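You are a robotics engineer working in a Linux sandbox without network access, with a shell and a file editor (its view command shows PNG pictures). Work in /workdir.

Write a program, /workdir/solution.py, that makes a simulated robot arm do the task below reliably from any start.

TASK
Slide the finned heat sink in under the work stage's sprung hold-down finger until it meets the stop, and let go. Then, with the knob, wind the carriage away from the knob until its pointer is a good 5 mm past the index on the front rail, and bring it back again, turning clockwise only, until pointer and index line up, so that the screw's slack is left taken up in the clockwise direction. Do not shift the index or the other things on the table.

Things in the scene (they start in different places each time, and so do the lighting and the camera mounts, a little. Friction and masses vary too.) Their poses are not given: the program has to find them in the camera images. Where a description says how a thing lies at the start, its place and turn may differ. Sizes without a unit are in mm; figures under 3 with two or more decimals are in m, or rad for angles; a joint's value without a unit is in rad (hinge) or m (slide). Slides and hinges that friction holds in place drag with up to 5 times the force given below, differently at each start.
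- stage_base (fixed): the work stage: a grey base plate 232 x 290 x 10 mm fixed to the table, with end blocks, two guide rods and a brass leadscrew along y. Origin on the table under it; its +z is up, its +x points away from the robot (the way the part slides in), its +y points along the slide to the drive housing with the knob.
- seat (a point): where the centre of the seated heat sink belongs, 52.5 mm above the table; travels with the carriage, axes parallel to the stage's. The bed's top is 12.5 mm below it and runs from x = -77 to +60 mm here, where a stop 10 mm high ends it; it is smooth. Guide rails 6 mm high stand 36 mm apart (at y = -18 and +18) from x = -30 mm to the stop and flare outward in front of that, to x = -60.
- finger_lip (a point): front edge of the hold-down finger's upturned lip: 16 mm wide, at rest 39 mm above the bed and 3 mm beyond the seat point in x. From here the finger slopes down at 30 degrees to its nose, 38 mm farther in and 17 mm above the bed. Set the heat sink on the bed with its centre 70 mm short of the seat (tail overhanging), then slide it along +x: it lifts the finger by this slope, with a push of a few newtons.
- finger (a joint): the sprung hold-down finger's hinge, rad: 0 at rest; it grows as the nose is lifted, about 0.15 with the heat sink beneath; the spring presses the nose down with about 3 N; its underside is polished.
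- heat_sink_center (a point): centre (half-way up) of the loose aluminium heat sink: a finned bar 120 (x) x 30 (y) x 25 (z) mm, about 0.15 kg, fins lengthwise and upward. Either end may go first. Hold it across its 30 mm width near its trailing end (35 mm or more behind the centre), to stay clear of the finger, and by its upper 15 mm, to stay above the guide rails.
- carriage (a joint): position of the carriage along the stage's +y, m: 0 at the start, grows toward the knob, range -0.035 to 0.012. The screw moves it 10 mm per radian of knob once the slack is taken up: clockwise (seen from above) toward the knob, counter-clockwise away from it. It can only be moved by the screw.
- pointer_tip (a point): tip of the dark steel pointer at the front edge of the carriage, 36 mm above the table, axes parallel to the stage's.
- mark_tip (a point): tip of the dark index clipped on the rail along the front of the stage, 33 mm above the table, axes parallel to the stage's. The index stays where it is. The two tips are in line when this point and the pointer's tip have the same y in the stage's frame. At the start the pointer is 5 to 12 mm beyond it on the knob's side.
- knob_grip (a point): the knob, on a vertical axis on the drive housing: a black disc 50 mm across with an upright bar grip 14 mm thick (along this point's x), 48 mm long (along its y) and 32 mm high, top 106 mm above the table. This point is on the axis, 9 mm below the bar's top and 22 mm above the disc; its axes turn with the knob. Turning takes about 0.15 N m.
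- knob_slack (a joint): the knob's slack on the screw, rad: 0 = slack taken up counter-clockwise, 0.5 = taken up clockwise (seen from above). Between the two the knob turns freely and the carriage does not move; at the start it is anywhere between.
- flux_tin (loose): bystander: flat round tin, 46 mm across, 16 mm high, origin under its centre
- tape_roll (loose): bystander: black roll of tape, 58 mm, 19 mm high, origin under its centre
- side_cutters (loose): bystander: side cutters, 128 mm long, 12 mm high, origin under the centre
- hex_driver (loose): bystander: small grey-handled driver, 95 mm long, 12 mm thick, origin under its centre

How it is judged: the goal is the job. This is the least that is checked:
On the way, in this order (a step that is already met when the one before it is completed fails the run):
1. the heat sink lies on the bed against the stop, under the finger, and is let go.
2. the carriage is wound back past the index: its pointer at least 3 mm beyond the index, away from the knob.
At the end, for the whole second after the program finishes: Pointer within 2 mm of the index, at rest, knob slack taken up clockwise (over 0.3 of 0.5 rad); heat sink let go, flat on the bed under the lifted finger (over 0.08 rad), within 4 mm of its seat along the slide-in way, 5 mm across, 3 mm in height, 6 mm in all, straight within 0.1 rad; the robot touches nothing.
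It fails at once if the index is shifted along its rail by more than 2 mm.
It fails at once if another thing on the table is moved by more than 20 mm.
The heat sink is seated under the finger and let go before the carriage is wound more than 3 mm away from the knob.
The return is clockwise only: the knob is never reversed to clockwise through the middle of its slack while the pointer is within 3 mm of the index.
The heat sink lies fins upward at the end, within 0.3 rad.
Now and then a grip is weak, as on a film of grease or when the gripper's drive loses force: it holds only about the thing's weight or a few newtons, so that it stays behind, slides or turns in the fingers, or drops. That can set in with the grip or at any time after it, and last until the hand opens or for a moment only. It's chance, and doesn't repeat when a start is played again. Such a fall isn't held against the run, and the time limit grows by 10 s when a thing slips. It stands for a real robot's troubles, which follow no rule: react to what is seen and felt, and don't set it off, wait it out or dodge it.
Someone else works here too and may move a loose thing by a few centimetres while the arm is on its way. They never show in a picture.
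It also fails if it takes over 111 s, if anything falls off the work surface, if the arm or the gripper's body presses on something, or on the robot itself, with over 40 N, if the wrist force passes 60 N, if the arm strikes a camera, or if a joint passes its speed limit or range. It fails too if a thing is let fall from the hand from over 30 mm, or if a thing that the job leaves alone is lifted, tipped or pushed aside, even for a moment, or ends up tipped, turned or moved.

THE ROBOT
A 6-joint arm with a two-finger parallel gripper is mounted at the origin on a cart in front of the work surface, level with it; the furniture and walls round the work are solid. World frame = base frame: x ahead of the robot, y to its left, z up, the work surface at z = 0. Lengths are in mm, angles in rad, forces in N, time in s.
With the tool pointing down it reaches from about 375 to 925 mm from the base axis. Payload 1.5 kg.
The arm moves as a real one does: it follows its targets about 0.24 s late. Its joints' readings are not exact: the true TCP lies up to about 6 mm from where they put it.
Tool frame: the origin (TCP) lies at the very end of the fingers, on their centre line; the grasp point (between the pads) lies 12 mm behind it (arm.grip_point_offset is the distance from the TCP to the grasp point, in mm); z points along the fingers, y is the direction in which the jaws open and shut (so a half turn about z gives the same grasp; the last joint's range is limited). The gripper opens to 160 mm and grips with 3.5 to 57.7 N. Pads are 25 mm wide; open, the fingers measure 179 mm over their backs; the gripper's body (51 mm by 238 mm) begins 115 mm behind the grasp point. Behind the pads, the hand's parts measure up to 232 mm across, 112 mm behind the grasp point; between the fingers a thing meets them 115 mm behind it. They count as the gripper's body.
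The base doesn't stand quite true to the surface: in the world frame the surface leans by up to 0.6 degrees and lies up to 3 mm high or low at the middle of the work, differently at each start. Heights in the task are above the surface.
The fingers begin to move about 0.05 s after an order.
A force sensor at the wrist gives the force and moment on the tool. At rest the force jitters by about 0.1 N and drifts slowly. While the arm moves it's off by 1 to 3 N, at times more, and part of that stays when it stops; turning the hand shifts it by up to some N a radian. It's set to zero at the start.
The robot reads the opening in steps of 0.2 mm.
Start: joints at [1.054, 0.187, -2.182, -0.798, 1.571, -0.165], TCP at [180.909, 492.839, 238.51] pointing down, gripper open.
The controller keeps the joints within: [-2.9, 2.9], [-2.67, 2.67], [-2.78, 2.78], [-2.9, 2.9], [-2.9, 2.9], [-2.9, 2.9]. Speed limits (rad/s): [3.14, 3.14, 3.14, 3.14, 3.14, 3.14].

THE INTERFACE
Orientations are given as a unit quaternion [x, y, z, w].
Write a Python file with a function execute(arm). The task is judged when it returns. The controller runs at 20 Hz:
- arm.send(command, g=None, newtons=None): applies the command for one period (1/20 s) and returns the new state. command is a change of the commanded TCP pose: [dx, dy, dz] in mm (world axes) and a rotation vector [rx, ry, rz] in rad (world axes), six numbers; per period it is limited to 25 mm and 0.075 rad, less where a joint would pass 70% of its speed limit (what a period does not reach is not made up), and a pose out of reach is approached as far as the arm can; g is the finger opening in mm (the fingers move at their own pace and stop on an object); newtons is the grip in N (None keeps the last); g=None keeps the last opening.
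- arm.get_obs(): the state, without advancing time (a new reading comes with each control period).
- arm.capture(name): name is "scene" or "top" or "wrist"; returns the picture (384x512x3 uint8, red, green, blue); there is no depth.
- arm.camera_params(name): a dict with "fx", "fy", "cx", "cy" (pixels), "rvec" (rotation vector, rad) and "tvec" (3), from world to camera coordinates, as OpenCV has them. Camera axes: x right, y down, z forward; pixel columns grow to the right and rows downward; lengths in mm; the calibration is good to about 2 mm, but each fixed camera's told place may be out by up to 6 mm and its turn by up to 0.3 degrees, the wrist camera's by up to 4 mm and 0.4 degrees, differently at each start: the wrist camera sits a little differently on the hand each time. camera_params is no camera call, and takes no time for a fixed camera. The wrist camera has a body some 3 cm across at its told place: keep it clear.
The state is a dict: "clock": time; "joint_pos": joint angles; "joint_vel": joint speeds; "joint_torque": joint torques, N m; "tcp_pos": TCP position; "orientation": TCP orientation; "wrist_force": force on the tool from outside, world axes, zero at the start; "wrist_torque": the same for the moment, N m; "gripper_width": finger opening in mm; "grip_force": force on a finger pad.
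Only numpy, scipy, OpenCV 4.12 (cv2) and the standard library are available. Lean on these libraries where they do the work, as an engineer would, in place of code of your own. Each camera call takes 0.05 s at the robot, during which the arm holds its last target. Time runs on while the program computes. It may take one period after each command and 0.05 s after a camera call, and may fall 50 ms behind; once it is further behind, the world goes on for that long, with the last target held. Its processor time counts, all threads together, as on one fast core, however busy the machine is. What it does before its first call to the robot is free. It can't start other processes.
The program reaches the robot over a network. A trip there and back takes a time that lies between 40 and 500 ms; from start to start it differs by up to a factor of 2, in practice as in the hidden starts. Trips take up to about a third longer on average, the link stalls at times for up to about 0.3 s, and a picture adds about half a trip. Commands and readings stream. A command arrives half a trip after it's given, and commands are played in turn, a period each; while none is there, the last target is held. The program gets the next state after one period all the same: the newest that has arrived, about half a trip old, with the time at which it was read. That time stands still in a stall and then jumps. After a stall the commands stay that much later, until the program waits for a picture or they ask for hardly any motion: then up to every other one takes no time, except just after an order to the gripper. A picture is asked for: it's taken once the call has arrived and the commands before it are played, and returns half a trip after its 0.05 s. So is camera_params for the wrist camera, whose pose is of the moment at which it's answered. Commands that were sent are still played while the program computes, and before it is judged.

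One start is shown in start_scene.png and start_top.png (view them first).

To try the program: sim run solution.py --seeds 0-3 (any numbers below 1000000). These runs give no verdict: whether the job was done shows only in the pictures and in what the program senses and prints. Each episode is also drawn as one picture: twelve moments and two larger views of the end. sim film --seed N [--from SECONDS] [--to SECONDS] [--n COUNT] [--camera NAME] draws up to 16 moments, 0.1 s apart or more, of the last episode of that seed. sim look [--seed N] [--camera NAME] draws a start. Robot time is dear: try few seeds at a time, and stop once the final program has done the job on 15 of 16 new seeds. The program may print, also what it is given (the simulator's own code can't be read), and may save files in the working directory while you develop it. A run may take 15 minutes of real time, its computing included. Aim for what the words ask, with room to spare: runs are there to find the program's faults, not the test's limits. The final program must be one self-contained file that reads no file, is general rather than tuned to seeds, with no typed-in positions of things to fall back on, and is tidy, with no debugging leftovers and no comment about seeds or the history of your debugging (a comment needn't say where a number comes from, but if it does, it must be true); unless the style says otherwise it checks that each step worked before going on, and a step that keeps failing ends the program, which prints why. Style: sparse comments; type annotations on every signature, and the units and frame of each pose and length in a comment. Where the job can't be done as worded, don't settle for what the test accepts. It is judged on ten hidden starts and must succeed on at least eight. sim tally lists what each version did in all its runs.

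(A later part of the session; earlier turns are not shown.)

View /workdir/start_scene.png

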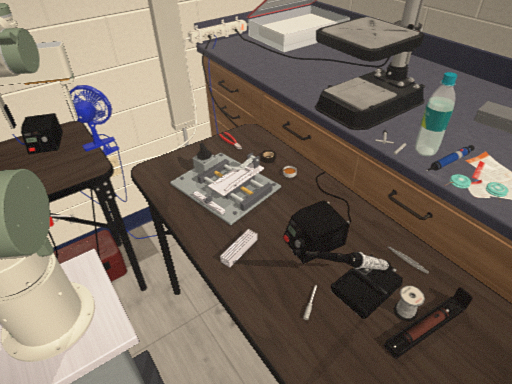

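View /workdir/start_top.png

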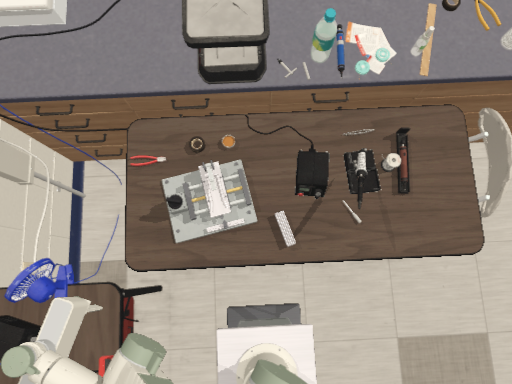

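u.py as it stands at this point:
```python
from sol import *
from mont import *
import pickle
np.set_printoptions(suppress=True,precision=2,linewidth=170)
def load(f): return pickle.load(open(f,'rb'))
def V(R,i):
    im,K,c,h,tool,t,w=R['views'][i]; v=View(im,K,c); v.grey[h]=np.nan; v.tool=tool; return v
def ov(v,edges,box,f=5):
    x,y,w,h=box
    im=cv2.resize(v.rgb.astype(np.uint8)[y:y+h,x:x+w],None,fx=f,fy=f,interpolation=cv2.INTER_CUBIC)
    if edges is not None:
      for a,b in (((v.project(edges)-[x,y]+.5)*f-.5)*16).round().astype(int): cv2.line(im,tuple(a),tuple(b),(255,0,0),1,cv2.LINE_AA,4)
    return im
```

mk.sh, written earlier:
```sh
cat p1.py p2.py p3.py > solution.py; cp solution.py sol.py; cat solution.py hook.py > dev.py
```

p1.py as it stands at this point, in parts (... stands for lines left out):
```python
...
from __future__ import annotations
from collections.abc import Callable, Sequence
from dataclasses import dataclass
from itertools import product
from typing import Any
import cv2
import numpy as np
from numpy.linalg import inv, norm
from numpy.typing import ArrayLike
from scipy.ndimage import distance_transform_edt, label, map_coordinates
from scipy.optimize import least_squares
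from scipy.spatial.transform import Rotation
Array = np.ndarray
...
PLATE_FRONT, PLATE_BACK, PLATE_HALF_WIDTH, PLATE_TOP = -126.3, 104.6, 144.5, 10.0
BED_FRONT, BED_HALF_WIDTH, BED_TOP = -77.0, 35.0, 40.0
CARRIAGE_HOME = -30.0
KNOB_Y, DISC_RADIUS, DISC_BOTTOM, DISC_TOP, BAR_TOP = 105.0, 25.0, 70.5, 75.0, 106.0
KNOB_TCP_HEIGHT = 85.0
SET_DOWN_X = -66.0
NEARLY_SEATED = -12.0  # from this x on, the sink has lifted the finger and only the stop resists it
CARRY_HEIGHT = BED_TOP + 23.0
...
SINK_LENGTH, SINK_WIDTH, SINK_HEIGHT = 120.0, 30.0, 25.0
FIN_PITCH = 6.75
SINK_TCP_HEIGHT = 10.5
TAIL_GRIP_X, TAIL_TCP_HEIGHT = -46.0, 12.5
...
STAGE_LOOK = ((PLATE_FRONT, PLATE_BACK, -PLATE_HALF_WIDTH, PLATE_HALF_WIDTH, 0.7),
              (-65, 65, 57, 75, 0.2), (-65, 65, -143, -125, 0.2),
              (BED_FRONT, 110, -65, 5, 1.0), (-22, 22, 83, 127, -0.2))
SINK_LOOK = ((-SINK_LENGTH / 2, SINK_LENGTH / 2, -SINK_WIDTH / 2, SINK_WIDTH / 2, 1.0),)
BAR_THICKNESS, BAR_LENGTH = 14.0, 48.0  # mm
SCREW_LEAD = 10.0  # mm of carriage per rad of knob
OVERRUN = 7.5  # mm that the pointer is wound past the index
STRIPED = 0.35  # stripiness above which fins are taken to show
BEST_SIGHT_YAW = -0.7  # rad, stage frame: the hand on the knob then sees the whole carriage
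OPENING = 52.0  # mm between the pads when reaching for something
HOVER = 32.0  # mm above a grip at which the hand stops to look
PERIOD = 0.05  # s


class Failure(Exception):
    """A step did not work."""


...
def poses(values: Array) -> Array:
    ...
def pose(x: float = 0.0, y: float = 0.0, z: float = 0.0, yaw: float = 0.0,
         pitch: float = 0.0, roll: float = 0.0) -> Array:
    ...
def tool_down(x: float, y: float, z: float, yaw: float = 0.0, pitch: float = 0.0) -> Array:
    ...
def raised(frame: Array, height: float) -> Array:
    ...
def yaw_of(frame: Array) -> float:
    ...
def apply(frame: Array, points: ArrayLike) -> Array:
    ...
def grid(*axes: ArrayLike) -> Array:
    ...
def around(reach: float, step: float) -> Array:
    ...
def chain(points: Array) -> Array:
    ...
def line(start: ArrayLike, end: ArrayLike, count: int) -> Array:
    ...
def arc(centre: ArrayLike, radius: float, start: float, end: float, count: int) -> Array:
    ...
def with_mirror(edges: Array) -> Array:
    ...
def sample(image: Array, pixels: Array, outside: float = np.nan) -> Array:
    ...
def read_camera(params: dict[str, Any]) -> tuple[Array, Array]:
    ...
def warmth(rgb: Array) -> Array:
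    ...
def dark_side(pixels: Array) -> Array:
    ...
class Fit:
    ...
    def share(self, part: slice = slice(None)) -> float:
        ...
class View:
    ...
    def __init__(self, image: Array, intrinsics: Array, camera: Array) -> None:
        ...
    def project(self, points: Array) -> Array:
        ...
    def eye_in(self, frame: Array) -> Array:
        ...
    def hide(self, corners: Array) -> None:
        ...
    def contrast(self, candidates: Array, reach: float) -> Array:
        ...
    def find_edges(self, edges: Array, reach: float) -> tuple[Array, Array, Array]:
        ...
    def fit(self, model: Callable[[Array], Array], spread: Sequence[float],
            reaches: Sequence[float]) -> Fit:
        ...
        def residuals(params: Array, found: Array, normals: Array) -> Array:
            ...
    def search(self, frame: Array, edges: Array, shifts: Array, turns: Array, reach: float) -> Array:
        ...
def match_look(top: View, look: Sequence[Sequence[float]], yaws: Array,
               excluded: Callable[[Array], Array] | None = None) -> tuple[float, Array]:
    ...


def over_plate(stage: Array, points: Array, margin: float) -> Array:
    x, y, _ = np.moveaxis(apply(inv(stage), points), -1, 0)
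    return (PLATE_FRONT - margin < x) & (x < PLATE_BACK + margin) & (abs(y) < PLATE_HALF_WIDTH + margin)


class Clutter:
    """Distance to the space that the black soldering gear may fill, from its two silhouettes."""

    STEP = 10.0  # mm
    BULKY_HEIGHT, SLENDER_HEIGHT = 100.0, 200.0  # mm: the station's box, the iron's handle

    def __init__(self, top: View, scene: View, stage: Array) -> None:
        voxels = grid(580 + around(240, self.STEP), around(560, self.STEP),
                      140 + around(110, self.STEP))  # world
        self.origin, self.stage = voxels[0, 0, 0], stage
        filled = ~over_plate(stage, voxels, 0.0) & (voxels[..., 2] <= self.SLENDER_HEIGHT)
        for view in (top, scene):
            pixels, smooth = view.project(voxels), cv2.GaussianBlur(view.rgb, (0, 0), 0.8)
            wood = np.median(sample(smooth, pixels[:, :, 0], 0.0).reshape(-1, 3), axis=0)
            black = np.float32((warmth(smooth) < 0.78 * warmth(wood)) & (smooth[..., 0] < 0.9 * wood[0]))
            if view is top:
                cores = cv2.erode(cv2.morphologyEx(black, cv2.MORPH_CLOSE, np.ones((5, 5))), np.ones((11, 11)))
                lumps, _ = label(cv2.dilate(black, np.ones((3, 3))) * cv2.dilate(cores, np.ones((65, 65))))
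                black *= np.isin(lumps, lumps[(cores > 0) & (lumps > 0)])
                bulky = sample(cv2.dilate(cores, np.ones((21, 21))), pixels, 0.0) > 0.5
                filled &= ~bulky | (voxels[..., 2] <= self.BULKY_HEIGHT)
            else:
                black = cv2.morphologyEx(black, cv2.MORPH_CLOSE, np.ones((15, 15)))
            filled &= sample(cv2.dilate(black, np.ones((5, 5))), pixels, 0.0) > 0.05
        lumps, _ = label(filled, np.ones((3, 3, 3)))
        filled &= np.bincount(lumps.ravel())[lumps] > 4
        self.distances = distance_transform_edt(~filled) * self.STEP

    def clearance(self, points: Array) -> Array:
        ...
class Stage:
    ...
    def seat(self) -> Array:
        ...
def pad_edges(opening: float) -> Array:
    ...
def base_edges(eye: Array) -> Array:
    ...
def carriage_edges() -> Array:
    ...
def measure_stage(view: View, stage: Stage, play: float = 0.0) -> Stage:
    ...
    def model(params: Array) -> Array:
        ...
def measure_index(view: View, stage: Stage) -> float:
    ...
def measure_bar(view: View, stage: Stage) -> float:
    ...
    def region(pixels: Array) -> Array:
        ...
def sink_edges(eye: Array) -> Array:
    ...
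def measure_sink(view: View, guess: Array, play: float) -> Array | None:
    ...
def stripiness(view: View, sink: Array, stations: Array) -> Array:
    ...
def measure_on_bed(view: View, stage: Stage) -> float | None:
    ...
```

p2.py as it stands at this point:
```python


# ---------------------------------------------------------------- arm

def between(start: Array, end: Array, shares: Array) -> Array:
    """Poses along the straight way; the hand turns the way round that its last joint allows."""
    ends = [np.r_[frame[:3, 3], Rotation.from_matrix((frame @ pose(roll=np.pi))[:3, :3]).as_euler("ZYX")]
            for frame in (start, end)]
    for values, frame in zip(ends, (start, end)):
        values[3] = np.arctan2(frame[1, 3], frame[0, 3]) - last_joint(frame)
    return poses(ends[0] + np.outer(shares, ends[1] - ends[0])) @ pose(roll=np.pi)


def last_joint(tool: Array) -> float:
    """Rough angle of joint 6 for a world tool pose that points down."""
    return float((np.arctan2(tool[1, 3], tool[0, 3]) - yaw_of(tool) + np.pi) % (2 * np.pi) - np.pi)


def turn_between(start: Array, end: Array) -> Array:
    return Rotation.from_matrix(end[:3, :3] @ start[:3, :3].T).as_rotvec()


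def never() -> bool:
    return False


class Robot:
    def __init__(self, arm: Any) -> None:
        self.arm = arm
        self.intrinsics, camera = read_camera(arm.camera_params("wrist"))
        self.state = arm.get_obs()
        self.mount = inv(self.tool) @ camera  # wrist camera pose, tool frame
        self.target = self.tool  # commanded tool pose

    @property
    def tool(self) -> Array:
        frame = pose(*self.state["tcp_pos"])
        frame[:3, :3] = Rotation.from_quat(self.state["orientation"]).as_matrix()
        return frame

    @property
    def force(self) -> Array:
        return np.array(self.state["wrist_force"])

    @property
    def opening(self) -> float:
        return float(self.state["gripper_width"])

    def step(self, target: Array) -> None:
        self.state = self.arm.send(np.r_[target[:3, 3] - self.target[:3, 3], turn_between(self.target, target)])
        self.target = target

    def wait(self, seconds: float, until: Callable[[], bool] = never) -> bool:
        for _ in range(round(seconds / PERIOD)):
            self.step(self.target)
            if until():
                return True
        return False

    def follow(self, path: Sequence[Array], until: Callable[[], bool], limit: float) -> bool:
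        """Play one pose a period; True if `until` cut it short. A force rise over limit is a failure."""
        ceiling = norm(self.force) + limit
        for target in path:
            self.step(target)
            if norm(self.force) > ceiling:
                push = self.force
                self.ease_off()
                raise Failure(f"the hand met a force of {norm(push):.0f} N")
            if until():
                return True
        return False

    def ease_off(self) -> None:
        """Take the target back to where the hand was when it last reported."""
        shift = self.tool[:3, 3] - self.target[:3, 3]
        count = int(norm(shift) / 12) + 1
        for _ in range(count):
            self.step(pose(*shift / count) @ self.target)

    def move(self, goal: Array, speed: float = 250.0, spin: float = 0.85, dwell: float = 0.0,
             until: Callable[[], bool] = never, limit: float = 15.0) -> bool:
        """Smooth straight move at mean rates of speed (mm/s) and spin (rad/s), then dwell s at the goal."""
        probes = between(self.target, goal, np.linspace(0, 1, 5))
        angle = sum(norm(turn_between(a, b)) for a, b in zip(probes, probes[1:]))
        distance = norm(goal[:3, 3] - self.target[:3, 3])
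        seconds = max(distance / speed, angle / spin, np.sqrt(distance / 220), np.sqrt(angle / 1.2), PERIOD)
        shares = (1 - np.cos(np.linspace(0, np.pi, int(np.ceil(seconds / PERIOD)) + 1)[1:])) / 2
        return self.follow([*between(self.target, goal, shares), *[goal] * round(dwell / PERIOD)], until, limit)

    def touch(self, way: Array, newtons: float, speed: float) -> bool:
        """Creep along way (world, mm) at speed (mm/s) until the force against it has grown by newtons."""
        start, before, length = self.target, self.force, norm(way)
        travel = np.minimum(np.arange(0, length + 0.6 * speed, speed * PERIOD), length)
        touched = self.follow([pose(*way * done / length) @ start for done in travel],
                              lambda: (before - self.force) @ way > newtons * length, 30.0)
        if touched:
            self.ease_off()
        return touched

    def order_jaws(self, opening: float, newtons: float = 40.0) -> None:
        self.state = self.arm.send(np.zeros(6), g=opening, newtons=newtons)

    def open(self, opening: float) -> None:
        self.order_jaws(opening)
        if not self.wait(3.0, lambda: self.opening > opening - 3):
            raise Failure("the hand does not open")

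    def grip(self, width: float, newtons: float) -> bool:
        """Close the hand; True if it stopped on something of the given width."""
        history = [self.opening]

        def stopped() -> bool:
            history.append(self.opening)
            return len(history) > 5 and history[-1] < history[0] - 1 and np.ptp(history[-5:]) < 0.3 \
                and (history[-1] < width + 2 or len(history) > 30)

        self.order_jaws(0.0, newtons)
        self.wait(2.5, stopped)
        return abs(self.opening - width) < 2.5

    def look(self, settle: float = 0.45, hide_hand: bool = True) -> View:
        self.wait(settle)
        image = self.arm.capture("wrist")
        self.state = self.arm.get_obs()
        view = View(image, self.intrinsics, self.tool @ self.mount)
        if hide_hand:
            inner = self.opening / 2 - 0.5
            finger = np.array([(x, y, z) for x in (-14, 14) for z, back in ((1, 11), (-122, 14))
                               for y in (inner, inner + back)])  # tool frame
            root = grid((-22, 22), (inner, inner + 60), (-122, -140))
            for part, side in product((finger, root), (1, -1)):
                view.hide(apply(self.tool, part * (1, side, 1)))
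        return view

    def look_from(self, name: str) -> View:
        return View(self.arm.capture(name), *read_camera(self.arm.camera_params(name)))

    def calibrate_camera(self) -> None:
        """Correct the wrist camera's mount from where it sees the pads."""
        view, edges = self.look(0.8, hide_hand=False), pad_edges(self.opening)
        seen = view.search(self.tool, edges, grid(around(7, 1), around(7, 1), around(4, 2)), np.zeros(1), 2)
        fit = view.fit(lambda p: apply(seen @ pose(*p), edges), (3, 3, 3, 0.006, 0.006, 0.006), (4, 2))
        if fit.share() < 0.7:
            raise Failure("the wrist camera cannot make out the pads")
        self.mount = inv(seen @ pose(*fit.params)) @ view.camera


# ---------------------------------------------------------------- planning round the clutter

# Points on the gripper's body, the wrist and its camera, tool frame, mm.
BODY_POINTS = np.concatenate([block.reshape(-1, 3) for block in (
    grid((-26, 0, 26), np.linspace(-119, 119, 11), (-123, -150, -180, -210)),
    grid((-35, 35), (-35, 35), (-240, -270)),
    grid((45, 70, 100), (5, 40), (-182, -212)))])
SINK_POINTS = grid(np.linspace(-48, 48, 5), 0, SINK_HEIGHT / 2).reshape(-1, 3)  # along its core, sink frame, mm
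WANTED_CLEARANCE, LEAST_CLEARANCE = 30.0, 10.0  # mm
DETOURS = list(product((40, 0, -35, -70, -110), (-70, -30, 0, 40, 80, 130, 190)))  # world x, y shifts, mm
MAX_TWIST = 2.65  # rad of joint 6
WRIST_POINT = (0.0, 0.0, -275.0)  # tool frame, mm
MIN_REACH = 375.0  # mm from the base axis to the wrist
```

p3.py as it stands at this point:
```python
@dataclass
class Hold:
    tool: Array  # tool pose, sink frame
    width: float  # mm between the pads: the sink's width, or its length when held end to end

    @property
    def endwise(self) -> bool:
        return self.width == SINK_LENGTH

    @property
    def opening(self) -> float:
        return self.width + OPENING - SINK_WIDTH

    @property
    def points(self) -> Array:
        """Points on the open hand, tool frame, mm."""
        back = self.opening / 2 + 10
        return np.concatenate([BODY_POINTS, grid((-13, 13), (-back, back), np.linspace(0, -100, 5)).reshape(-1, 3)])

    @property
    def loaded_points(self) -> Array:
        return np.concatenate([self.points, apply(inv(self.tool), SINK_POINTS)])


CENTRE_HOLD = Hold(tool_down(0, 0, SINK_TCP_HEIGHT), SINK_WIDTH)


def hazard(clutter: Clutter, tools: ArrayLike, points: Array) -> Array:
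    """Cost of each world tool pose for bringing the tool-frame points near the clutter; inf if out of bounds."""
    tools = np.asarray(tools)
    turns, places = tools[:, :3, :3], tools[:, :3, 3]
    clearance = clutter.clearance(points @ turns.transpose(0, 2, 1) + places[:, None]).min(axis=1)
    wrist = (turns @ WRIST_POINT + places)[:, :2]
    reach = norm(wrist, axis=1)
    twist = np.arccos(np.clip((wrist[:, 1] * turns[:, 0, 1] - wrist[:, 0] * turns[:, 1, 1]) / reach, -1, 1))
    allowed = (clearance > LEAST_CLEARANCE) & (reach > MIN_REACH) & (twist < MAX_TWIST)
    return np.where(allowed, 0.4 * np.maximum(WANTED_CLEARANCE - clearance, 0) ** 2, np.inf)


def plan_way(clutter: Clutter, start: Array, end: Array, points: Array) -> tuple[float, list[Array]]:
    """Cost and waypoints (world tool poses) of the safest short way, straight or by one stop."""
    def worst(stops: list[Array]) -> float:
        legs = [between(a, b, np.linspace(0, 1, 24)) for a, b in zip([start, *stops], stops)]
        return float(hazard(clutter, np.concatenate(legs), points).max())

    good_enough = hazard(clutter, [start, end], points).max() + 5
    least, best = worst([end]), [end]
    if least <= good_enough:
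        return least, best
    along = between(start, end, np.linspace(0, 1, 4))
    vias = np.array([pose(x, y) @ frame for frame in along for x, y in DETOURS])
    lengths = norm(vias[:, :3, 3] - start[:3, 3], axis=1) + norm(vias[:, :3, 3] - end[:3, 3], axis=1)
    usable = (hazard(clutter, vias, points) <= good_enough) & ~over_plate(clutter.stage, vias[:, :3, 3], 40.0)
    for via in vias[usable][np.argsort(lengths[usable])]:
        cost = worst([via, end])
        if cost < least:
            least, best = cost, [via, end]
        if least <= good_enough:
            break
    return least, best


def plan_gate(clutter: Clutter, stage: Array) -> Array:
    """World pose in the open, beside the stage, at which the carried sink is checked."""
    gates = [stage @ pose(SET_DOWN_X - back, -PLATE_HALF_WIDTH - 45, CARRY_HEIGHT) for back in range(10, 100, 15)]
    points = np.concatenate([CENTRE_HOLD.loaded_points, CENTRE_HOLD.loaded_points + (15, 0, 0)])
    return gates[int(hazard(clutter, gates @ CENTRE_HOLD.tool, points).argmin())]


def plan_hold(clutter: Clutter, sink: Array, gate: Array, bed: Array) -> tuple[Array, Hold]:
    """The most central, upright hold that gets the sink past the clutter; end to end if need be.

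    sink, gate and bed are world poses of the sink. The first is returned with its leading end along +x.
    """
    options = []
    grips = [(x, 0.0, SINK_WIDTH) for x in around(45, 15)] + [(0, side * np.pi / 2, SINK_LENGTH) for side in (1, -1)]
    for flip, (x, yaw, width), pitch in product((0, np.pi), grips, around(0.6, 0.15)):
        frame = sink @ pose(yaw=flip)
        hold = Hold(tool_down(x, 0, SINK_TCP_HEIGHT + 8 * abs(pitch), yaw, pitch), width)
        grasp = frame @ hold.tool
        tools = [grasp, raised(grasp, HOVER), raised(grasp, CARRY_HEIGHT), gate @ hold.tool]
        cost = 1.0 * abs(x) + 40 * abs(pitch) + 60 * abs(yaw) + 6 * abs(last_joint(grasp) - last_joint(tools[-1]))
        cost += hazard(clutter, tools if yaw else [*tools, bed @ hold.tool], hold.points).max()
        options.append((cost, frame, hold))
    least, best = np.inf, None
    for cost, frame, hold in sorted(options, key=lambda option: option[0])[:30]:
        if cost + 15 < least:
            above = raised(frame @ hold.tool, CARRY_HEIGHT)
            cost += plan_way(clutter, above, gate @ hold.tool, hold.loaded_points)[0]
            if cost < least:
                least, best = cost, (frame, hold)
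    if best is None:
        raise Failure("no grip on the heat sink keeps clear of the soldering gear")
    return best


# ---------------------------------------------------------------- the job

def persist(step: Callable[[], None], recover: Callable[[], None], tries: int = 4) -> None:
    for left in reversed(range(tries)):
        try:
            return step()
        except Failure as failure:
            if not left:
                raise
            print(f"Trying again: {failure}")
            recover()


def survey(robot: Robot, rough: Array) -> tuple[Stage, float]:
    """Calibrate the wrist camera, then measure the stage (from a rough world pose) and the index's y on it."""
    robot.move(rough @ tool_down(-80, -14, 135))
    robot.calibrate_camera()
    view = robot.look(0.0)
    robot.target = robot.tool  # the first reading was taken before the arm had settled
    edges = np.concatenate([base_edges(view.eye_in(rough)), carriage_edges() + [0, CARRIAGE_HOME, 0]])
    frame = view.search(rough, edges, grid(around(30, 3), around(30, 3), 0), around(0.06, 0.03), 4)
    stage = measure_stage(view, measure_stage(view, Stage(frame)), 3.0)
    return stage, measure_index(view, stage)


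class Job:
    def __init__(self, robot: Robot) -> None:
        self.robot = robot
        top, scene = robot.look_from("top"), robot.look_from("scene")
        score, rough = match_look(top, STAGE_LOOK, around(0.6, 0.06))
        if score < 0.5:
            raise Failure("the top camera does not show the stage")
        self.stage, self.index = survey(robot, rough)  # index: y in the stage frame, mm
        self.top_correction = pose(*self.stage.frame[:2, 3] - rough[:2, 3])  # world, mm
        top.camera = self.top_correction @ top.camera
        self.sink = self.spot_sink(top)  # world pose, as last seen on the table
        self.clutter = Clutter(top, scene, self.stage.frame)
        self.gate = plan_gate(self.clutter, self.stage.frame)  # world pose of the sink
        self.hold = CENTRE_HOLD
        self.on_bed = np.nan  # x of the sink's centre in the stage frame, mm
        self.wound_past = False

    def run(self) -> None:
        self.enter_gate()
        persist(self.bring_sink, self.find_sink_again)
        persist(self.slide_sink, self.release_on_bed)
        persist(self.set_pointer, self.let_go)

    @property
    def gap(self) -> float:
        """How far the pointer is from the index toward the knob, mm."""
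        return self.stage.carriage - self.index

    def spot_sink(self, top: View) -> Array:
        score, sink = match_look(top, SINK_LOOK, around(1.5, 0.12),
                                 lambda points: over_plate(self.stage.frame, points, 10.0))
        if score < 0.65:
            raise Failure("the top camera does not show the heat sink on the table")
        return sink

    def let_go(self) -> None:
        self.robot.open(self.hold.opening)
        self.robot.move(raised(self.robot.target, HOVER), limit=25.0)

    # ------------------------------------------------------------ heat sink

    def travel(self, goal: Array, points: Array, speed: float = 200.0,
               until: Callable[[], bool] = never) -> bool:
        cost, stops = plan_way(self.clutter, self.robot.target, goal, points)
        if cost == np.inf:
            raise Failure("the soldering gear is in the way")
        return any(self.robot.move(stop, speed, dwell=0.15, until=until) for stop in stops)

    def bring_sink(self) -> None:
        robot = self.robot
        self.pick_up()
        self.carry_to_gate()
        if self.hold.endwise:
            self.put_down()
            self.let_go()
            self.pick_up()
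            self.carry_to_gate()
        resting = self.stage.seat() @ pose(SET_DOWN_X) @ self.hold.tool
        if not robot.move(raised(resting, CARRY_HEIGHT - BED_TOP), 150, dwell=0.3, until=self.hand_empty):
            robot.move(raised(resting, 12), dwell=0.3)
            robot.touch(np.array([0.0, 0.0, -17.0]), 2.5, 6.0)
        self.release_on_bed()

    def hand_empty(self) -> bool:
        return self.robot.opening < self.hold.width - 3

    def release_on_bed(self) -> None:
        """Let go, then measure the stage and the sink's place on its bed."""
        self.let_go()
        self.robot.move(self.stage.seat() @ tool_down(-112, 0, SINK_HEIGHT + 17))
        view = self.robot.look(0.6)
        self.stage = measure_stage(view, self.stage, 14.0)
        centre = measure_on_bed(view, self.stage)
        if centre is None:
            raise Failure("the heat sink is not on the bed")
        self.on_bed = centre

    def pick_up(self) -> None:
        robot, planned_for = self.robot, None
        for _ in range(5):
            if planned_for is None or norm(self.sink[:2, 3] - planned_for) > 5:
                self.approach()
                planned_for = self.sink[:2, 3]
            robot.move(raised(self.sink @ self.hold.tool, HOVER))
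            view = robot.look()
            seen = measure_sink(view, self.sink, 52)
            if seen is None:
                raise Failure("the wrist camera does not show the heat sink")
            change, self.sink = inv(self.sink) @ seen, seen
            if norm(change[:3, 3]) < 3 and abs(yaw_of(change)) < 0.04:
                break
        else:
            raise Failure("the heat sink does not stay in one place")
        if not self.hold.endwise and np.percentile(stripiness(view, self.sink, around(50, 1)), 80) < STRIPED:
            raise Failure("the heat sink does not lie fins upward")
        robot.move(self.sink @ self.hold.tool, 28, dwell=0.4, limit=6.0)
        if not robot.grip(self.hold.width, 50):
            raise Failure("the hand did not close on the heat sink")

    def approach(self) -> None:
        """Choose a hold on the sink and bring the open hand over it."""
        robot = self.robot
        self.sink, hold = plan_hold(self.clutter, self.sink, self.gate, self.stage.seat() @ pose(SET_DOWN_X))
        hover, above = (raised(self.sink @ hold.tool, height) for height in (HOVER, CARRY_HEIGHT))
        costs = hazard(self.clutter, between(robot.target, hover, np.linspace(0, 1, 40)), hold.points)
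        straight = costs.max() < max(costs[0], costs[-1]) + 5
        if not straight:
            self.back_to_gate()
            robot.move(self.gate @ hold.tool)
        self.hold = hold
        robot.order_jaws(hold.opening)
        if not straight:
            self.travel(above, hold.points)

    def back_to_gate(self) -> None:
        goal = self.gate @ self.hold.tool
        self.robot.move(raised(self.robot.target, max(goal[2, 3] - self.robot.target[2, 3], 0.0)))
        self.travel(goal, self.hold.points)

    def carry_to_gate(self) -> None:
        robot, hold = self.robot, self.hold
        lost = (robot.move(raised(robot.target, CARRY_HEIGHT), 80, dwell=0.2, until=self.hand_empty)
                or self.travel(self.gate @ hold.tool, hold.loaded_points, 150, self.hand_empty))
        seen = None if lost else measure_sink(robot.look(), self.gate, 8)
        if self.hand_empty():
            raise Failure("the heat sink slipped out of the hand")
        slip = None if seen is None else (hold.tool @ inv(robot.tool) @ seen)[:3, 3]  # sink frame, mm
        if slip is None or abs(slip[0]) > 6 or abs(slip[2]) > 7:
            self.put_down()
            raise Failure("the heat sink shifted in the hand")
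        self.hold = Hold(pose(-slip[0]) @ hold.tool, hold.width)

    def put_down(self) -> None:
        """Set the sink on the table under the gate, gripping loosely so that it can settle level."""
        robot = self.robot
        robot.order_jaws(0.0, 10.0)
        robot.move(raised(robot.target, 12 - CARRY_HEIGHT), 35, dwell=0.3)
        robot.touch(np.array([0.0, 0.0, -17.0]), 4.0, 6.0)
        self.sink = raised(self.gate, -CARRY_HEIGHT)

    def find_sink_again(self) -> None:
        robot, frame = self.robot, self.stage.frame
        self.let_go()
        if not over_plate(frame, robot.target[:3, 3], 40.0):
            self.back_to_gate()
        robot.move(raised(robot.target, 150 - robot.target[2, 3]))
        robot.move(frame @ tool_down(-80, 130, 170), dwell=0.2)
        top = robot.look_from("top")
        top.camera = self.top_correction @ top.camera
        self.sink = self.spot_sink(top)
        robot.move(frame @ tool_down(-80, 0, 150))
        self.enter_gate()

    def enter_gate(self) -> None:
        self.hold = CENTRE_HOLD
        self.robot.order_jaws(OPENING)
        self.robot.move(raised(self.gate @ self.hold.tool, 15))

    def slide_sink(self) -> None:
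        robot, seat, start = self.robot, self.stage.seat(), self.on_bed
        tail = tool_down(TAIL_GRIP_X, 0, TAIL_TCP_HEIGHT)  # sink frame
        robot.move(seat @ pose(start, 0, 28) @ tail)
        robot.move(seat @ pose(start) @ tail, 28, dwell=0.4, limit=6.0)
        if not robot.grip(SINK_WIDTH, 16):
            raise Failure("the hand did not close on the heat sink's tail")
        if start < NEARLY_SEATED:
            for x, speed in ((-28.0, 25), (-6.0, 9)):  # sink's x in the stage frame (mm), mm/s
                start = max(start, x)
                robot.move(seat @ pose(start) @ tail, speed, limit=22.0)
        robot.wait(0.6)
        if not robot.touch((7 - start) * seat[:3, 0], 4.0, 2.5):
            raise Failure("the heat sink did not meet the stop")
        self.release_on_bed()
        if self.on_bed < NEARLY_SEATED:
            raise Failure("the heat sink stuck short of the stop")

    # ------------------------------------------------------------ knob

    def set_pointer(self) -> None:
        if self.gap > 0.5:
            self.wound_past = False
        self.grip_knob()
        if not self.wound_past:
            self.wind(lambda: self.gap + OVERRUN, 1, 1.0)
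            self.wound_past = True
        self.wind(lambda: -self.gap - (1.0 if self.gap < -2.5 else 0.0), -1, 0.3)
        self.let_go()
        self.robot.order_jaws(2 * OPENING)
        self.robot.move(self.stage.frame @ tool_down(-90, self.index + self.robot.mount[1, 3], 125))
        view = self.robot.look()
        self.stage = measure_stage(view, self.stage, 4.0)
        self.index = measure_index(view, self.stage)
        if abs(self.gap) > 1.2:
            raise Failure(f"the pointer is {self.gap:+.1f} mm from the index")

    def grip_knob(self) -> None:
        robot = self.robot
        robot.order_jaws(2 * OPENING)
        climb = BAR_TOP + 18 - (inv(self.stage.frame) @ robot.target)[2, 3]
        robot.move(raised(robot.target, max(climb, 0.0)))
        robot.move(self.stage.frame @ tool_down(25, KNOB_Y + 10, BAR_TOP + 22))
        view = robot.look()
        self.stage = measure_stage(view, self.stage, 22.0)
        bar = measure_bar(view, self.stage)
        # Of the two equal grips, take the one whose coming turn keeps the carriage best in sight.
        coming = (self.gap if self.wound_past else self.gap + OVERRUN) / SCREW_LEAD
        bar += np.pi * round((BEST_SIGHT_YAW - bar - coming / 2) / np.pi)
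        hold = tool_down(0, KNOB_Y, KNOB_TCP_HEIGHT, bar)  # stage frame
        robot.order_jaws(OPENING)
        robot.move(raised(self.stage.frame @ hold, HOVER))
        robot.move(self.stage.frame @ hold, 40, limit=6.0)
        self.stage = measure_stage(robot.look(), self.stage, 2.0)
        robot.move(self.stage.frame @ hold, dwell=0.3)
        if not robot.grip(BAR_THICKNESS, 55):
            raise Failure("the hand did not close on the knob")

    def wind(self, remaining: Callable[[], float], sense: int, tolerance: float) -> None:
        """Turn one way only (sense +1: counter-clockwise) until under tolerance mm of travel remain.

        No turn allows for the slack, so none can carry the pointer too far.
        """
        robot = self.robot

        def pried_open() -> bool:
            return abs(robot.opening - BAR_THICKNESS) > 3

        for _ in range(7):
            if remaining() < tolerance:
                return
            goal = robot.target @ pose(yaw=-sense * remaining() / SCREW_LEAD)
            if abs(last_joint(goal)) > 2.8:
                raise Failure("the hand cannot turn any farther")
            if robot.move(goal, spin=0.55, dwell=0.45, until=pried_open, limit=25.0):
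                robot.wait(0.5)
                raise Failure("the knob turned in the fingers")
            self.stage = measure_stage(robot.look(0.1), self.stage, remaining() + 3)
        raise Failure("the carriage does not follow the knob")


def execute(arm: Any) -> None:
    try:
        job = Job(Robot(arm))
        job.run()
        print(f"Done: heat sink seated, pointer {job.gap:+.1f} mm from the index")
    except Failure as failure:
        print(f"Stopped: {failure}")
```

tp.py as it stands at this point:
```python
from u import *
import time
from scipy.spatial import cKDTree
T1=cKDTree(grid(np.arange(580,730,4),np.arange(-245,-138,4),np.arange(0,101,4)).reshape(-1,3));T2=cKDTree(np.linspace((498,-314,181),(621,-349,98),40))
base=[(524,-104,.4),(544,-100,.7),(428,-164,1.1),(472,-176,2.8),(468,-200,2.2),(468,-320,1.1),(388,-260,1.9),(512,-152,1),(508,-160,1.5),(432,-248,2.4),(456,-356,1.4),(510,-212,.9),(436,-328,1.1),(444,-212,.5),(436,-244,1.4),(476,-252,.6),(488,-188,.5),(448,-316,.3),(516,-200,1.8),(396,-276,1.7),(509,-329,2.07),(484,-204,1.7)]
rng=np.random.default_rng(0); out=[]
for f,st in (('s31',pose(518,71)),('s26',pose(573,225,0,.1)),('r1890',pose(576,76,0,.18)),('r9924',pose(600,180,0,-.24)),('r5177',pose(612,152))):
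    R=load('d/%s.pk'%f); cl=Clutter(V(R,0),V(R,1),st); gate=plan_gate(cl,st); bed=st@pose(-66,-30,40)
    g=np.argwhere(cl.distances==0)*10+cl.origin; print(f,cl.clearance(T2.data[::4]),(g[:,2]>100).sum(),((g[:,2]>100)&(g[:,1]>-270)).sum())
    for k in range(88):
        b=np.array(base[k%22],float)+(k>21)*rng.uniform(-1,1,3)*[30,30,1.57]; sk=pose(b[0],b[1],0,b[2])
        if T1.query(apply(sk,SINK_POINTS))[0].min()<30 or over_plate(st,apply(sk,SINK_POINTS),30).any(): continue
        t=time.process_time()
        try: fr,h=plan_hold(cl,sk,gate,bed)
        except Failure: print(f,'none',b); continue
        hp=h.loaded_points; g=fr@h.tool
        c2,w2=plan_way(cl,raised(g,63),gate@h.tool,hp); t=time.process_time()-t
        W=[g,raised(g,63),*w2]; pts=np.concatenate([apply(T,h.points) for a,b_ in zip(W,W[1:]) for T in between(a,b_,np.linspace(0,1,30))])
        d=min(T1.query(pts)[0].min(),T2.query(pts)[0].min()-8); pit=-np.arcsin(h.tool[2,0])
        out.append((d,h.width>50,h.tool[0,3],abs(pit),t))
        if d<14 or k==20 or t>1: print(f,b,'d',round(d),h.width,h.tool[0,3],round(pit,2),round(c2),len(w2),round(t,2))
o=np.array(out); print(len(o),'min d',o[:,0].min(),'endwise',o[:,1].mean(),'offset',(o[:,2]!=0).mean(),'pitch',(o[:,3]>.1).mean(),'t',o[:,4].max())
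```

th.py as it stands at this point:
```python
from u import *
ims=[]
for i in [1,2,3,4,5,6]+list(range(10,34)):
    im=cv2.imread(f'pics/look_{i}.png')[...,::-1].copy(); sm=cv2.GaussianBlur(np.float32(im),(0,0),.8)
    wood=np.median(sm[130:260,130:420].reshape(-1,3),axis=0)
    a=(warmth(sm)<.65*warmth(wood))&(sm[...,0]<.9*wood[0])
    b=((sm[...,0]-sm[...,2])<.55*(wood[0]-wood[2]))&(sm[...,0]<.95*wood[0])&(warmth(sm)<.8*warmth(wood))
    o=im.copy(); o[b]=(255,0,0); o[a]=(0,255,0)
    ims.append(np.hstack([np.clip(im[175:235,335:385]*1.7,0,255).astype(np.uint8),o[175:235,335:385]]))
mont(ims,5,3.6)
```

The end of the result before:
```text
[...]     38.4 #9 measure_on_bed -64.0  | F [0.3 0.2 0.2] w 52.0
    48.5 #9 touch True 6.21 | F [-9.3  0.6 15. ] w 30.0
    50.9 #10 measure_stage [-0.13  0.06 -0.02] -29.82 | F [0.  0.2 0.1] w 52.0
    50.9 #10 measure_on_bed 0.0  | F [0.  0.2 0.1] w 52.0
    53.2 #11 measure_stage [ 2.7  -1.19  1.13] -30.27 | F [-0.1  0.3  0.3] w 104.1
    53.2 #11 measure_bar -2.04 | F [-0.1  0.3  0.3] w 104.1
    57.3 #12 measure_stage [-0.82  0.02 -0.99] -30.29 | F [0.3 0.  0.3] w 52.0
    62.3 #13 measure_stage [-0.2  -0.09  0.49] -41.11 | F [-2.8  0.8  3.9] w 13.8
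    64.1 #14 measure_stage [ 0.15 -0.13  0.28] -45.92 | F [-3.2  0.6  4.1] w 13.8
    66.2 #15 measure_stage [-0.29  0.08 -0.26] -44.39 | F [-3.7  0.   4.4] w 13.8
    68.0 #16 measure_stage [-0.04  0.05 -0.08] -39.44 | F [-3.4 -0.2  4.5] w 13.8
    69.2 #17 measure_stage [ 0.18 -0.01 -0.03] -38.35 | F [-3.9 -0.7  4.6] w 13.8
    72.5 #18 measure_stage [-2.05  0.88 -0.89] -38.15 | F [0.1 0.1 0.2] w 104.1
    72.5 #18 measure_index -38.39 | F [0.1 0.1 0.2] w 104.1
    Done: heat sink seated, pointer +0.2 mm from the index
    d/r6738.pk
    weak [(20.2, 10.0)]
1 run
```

```bash
cd /workdir; cp d/r1890.pk d/i103.pk; cp d/r682.pk d/i108.pk; python3 -c "
from u import *
mont([load(f)['views'][i][0] for f in ('d/i103.pk','d/i108.pk') for i in (6,7)],2,1.8)"; sim film --seed 103 --from 16.9 --to 18 --n 12 --camera wrist | tee o; cp $(cut -d' ' -f2 o) m2.png
```

View /workdir/m.png

View /workdir/m2.png

```text
picture: /workdir/pics/part_2_103.png
```

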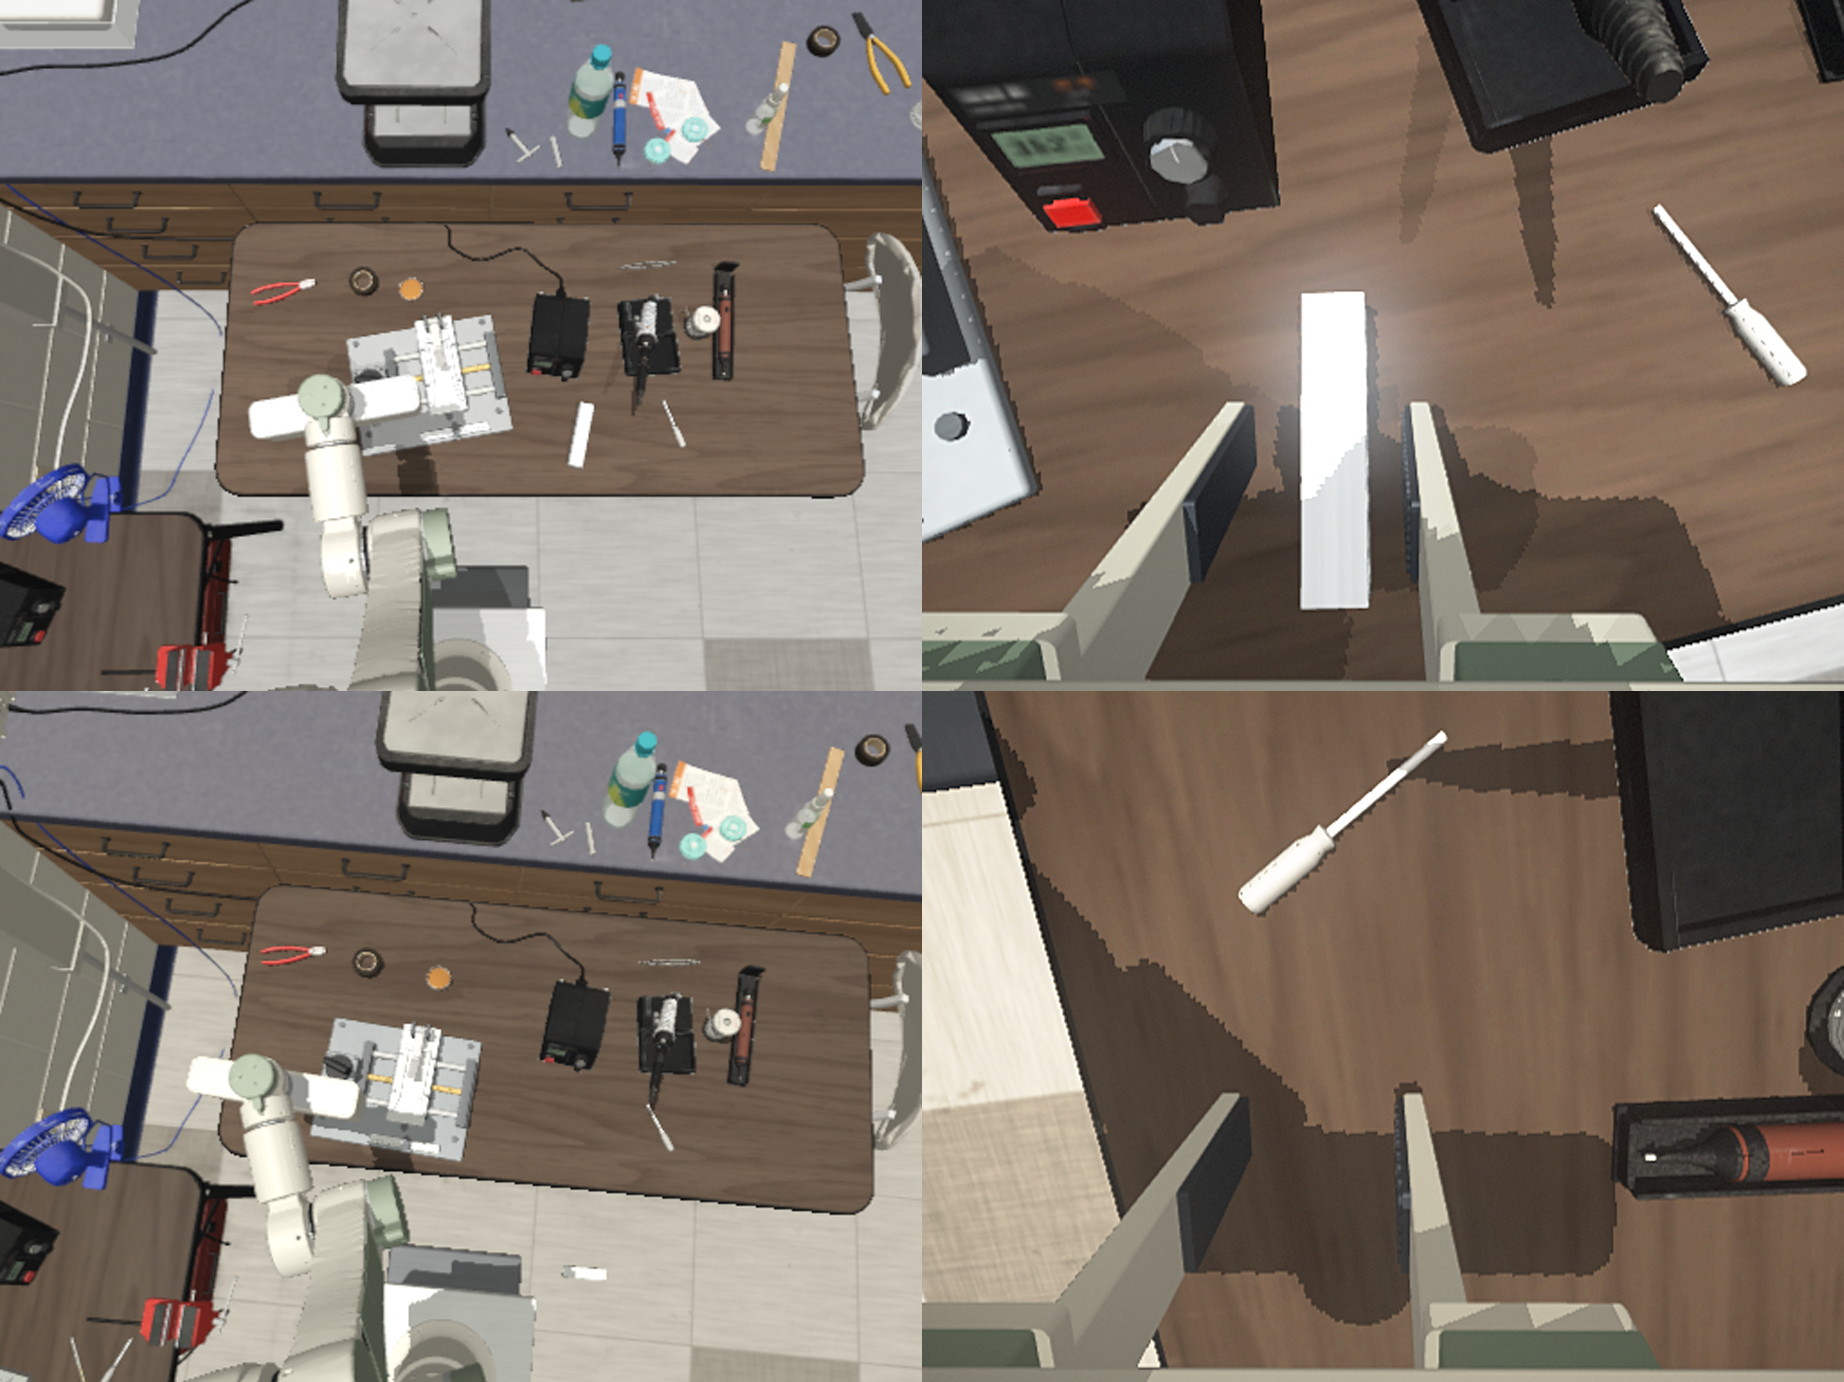

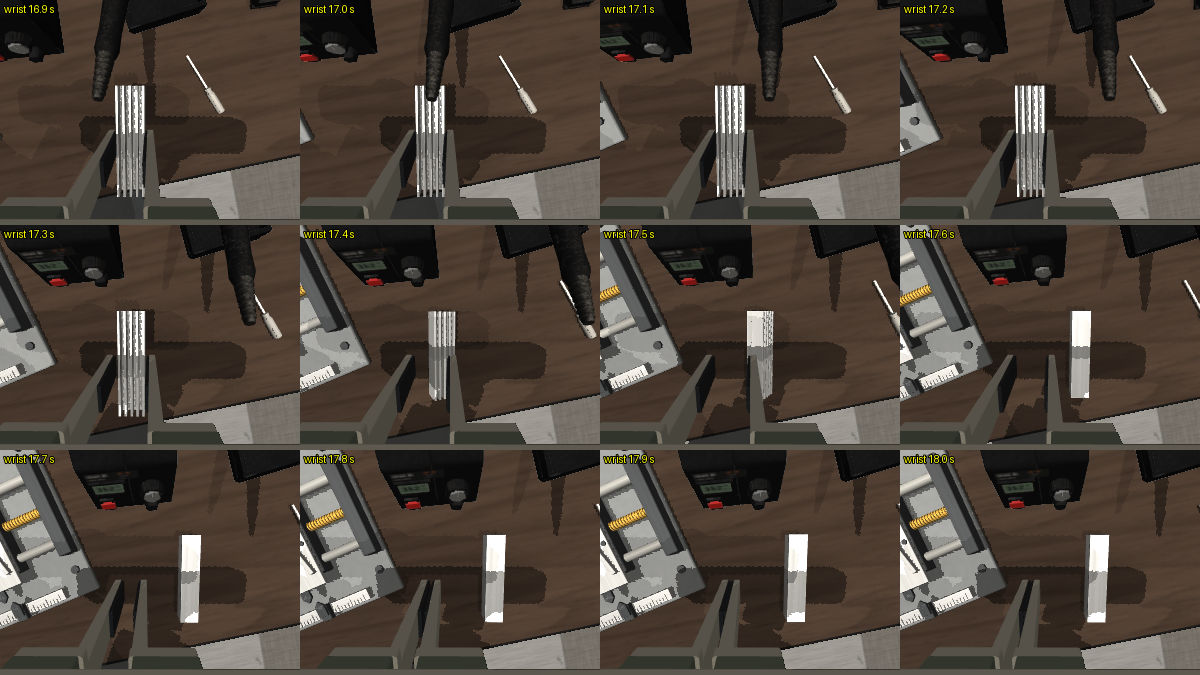

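```bash
cd /workdir; python3 - <<'E'
s=open('p1.py').read()
s=s.replace("class Clutter:",'''def table_front(top: View) -> float:
    """World x (mm) of the table's edge nearest the robot."""
    xs = np.arange(240.0, 640.0, 4.0)
    smooth = cv2.GaussianBlur(top.rgb, (0, 0), 0.8)
    colours = np.median(sample(smooth, top.project(grid(xs, around(450, 10), 0)[:, :, 0]), 0.0), axis=1)
    wood = np.median(colours[len(xs) // 3:], axis=0)
    return float(xs[np.argmax(norm(colours - wood, axis=1) < 0.25 * norm(wood))])


class Clutter:''').replace("        self.origin, self.stage = voxels[0, 0, 0], stage\n","        self.origin, self.stage, self.table_front = voxels[0, 0, 0], stage, table_front(top)\n")
open('p1.py','w').write(s)
s=open('p2.py').read()
s=s.replace("    def step(self","    @property\n    def squeeze(self) -> float:\n        return float(self.state[\"grip_force\"])\n\n    def step(self")
open('p2.py','w').write(s)
s=open('p3.py').read()
s=s.replace('''    return np.where(allowed, 0.4 * np.maximum(WANTED_CLEARANCE - clearance, 0) ** 2, np.inf)''','''    crowding = np.maximum(WANTED_CLEARANCE - clearance, 0)
    brink = np.maximum(clutter.table_front + 50 - places[:, 0], 0)
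    return np.where(allowed, 0.4 * crowding ** 2 + 0.015 * brink ** 2, np.inf)''')
s=s.replace('''    """Cost of each world tool pose for bringing the tool-frame points near the clutter; inf if out of bounds."""''','''    """Cost of each world tool pose: tool-frame points near the clutter, or the TCP near the table's edge.

    It is infinite too close to the clutter and where the arm cannot go.
    """''')
s=s.replace("usable = (hazard(clutter, vias, points) <= good_enough) &","usable = (hazard(clutter, vias, points) < min(least, good_enough + 100)) &")
s=s.replace("score < 0.65","score < 0.77").replace('"the wrist camera does not show the heat sink"','"the wrist camera does not show the heat sink lying fins upward"')
s=s.replace("robot.grip(self.hold.width, 50)","robot.grip(self.hold.width, FIRM_GRIP)").replace("robot.grip(BAR_THICKNESS, 55)","robot.grip(BAR_THICKNESS, FIRM_GRIP)").replace("robot.grip(SINK_WIDTH, 16)","robot.grip(SINK_WIDTH, LIGHT_GRIP)").replace("robot.order_jaws(0.0, 10.0)","robot.order_jaws(0.0, LIGHT_GRIP)")
s=s.replace("abs(slip[0]) > 6 or abs(slip[2]) > 7:","abs(slip[0]) > 8 or abs(slip[2]) > 7 or robot.squeeze < 0.9 * FIRM_GRIP:").replace("the heat sink shifted in the hand","the heat sink is not firm in the hand")
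open('p3.py','w').write(s)
s=open('p1.py').read().replace("PERIOD = 0.05","FIRM_GRIP, LIGHT_GRIP = 54.0, 16.0  # N; the light grip slips before the stop can overload the wrist\nPERIOD = 0.05"); open('p1.py','w').write(s)
s=open('tp.py').read().replace("out.append((d,","out.append((d,").replace("abs(pit),t))","abs(pit),t,min((w@inv(h.tool))[0,3] for w in w2)))").replace("if d<14 or k==20 or t>1:","if d<8 or t>3:")+"print(np.percentile(o[:,5],[0,2,5,10,25]))\n"; open('tp.py','w').write(s)
E
sh mk.sh; python3 -c "
from u import *
import glob
for f in glob.glob('d/r*.pk'):
    t=V(load(f),0); print(table_front(t),end=' ')
t=V(load('d/i108.pk'),6); print(match_look(t,SINK_LOOK,around(1.5,.12),lambda p:p[...,1]>-40)[0])
p=V(load('d/s1.pk'),0)
print(min(match_look(View(cv2.imread(f'pics/look_{i}.png')[...,::-1],p.intrinsics,p.camera),SINK_LOOK,around(1.5,.12),lambda p:p[...,1]>-30)[0] for i in range(10,34)))
"; OMP_NUM_THREADS=1 python3 tp.py | tail -30
```

```text
undefined set() unused {'ArrayLike', 'Any', 'annotations', 'Sequence', 'Callable', 'execute', 'Array'}
352.0 348.0 348.0 348.0 352.0 356.0 352.0 348.0 368.0 360.0 352.0 352.0 348.0 344.0 0.7049611806869507
0.8509000539779663
s31 [11.72  7.12  1.18  8.98 15.18 24.78 32.79 22.43 12.9   4.38] 234 3
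s31 none [ 532.29 -345.45    0.89]
s26 [ 4.    0.    2.37  8.98 21.38 34.43 30.38 21.41 12.9   4.38] 174 2
s26 none [ 529.22 -313.54    2.67]
s26 none [ 509.7  -176.41    2.37]
s26 none [ 535.19 -335.74    1.02]
r1890 [13.91  8.89 10.92  8.7  12.68 24.47 30.95 21.41 12.9   4.38] 308 21
r1890 [ 530.09 -305.66    0.74] d 7 30.0 -30.0 -0.3 47 2 0.23
r9924 [ 2.    0.    0.48  7.27 21.38 35.24 33.98 22.43 12.9   4.38] 77 0
r9924 [ 540.54 -212.23    1.58] d -6 120.0 0.0 0.3 153 2 0.07
r9924 none [ 515.6  -185.38    2.35]
r5177 [13.48  7.59  8.78  8.43 13.78 27.26 33.98 22.43 12.9   4.38] 252 13
386 min d -5.762145290950663 endwise 0.04145077720207254 offset 0.3005181347150259 pitch 0.6295336787564767 t 2.8417780939999986
[338.01 365.84 385.12 405.09 442.  ]
```

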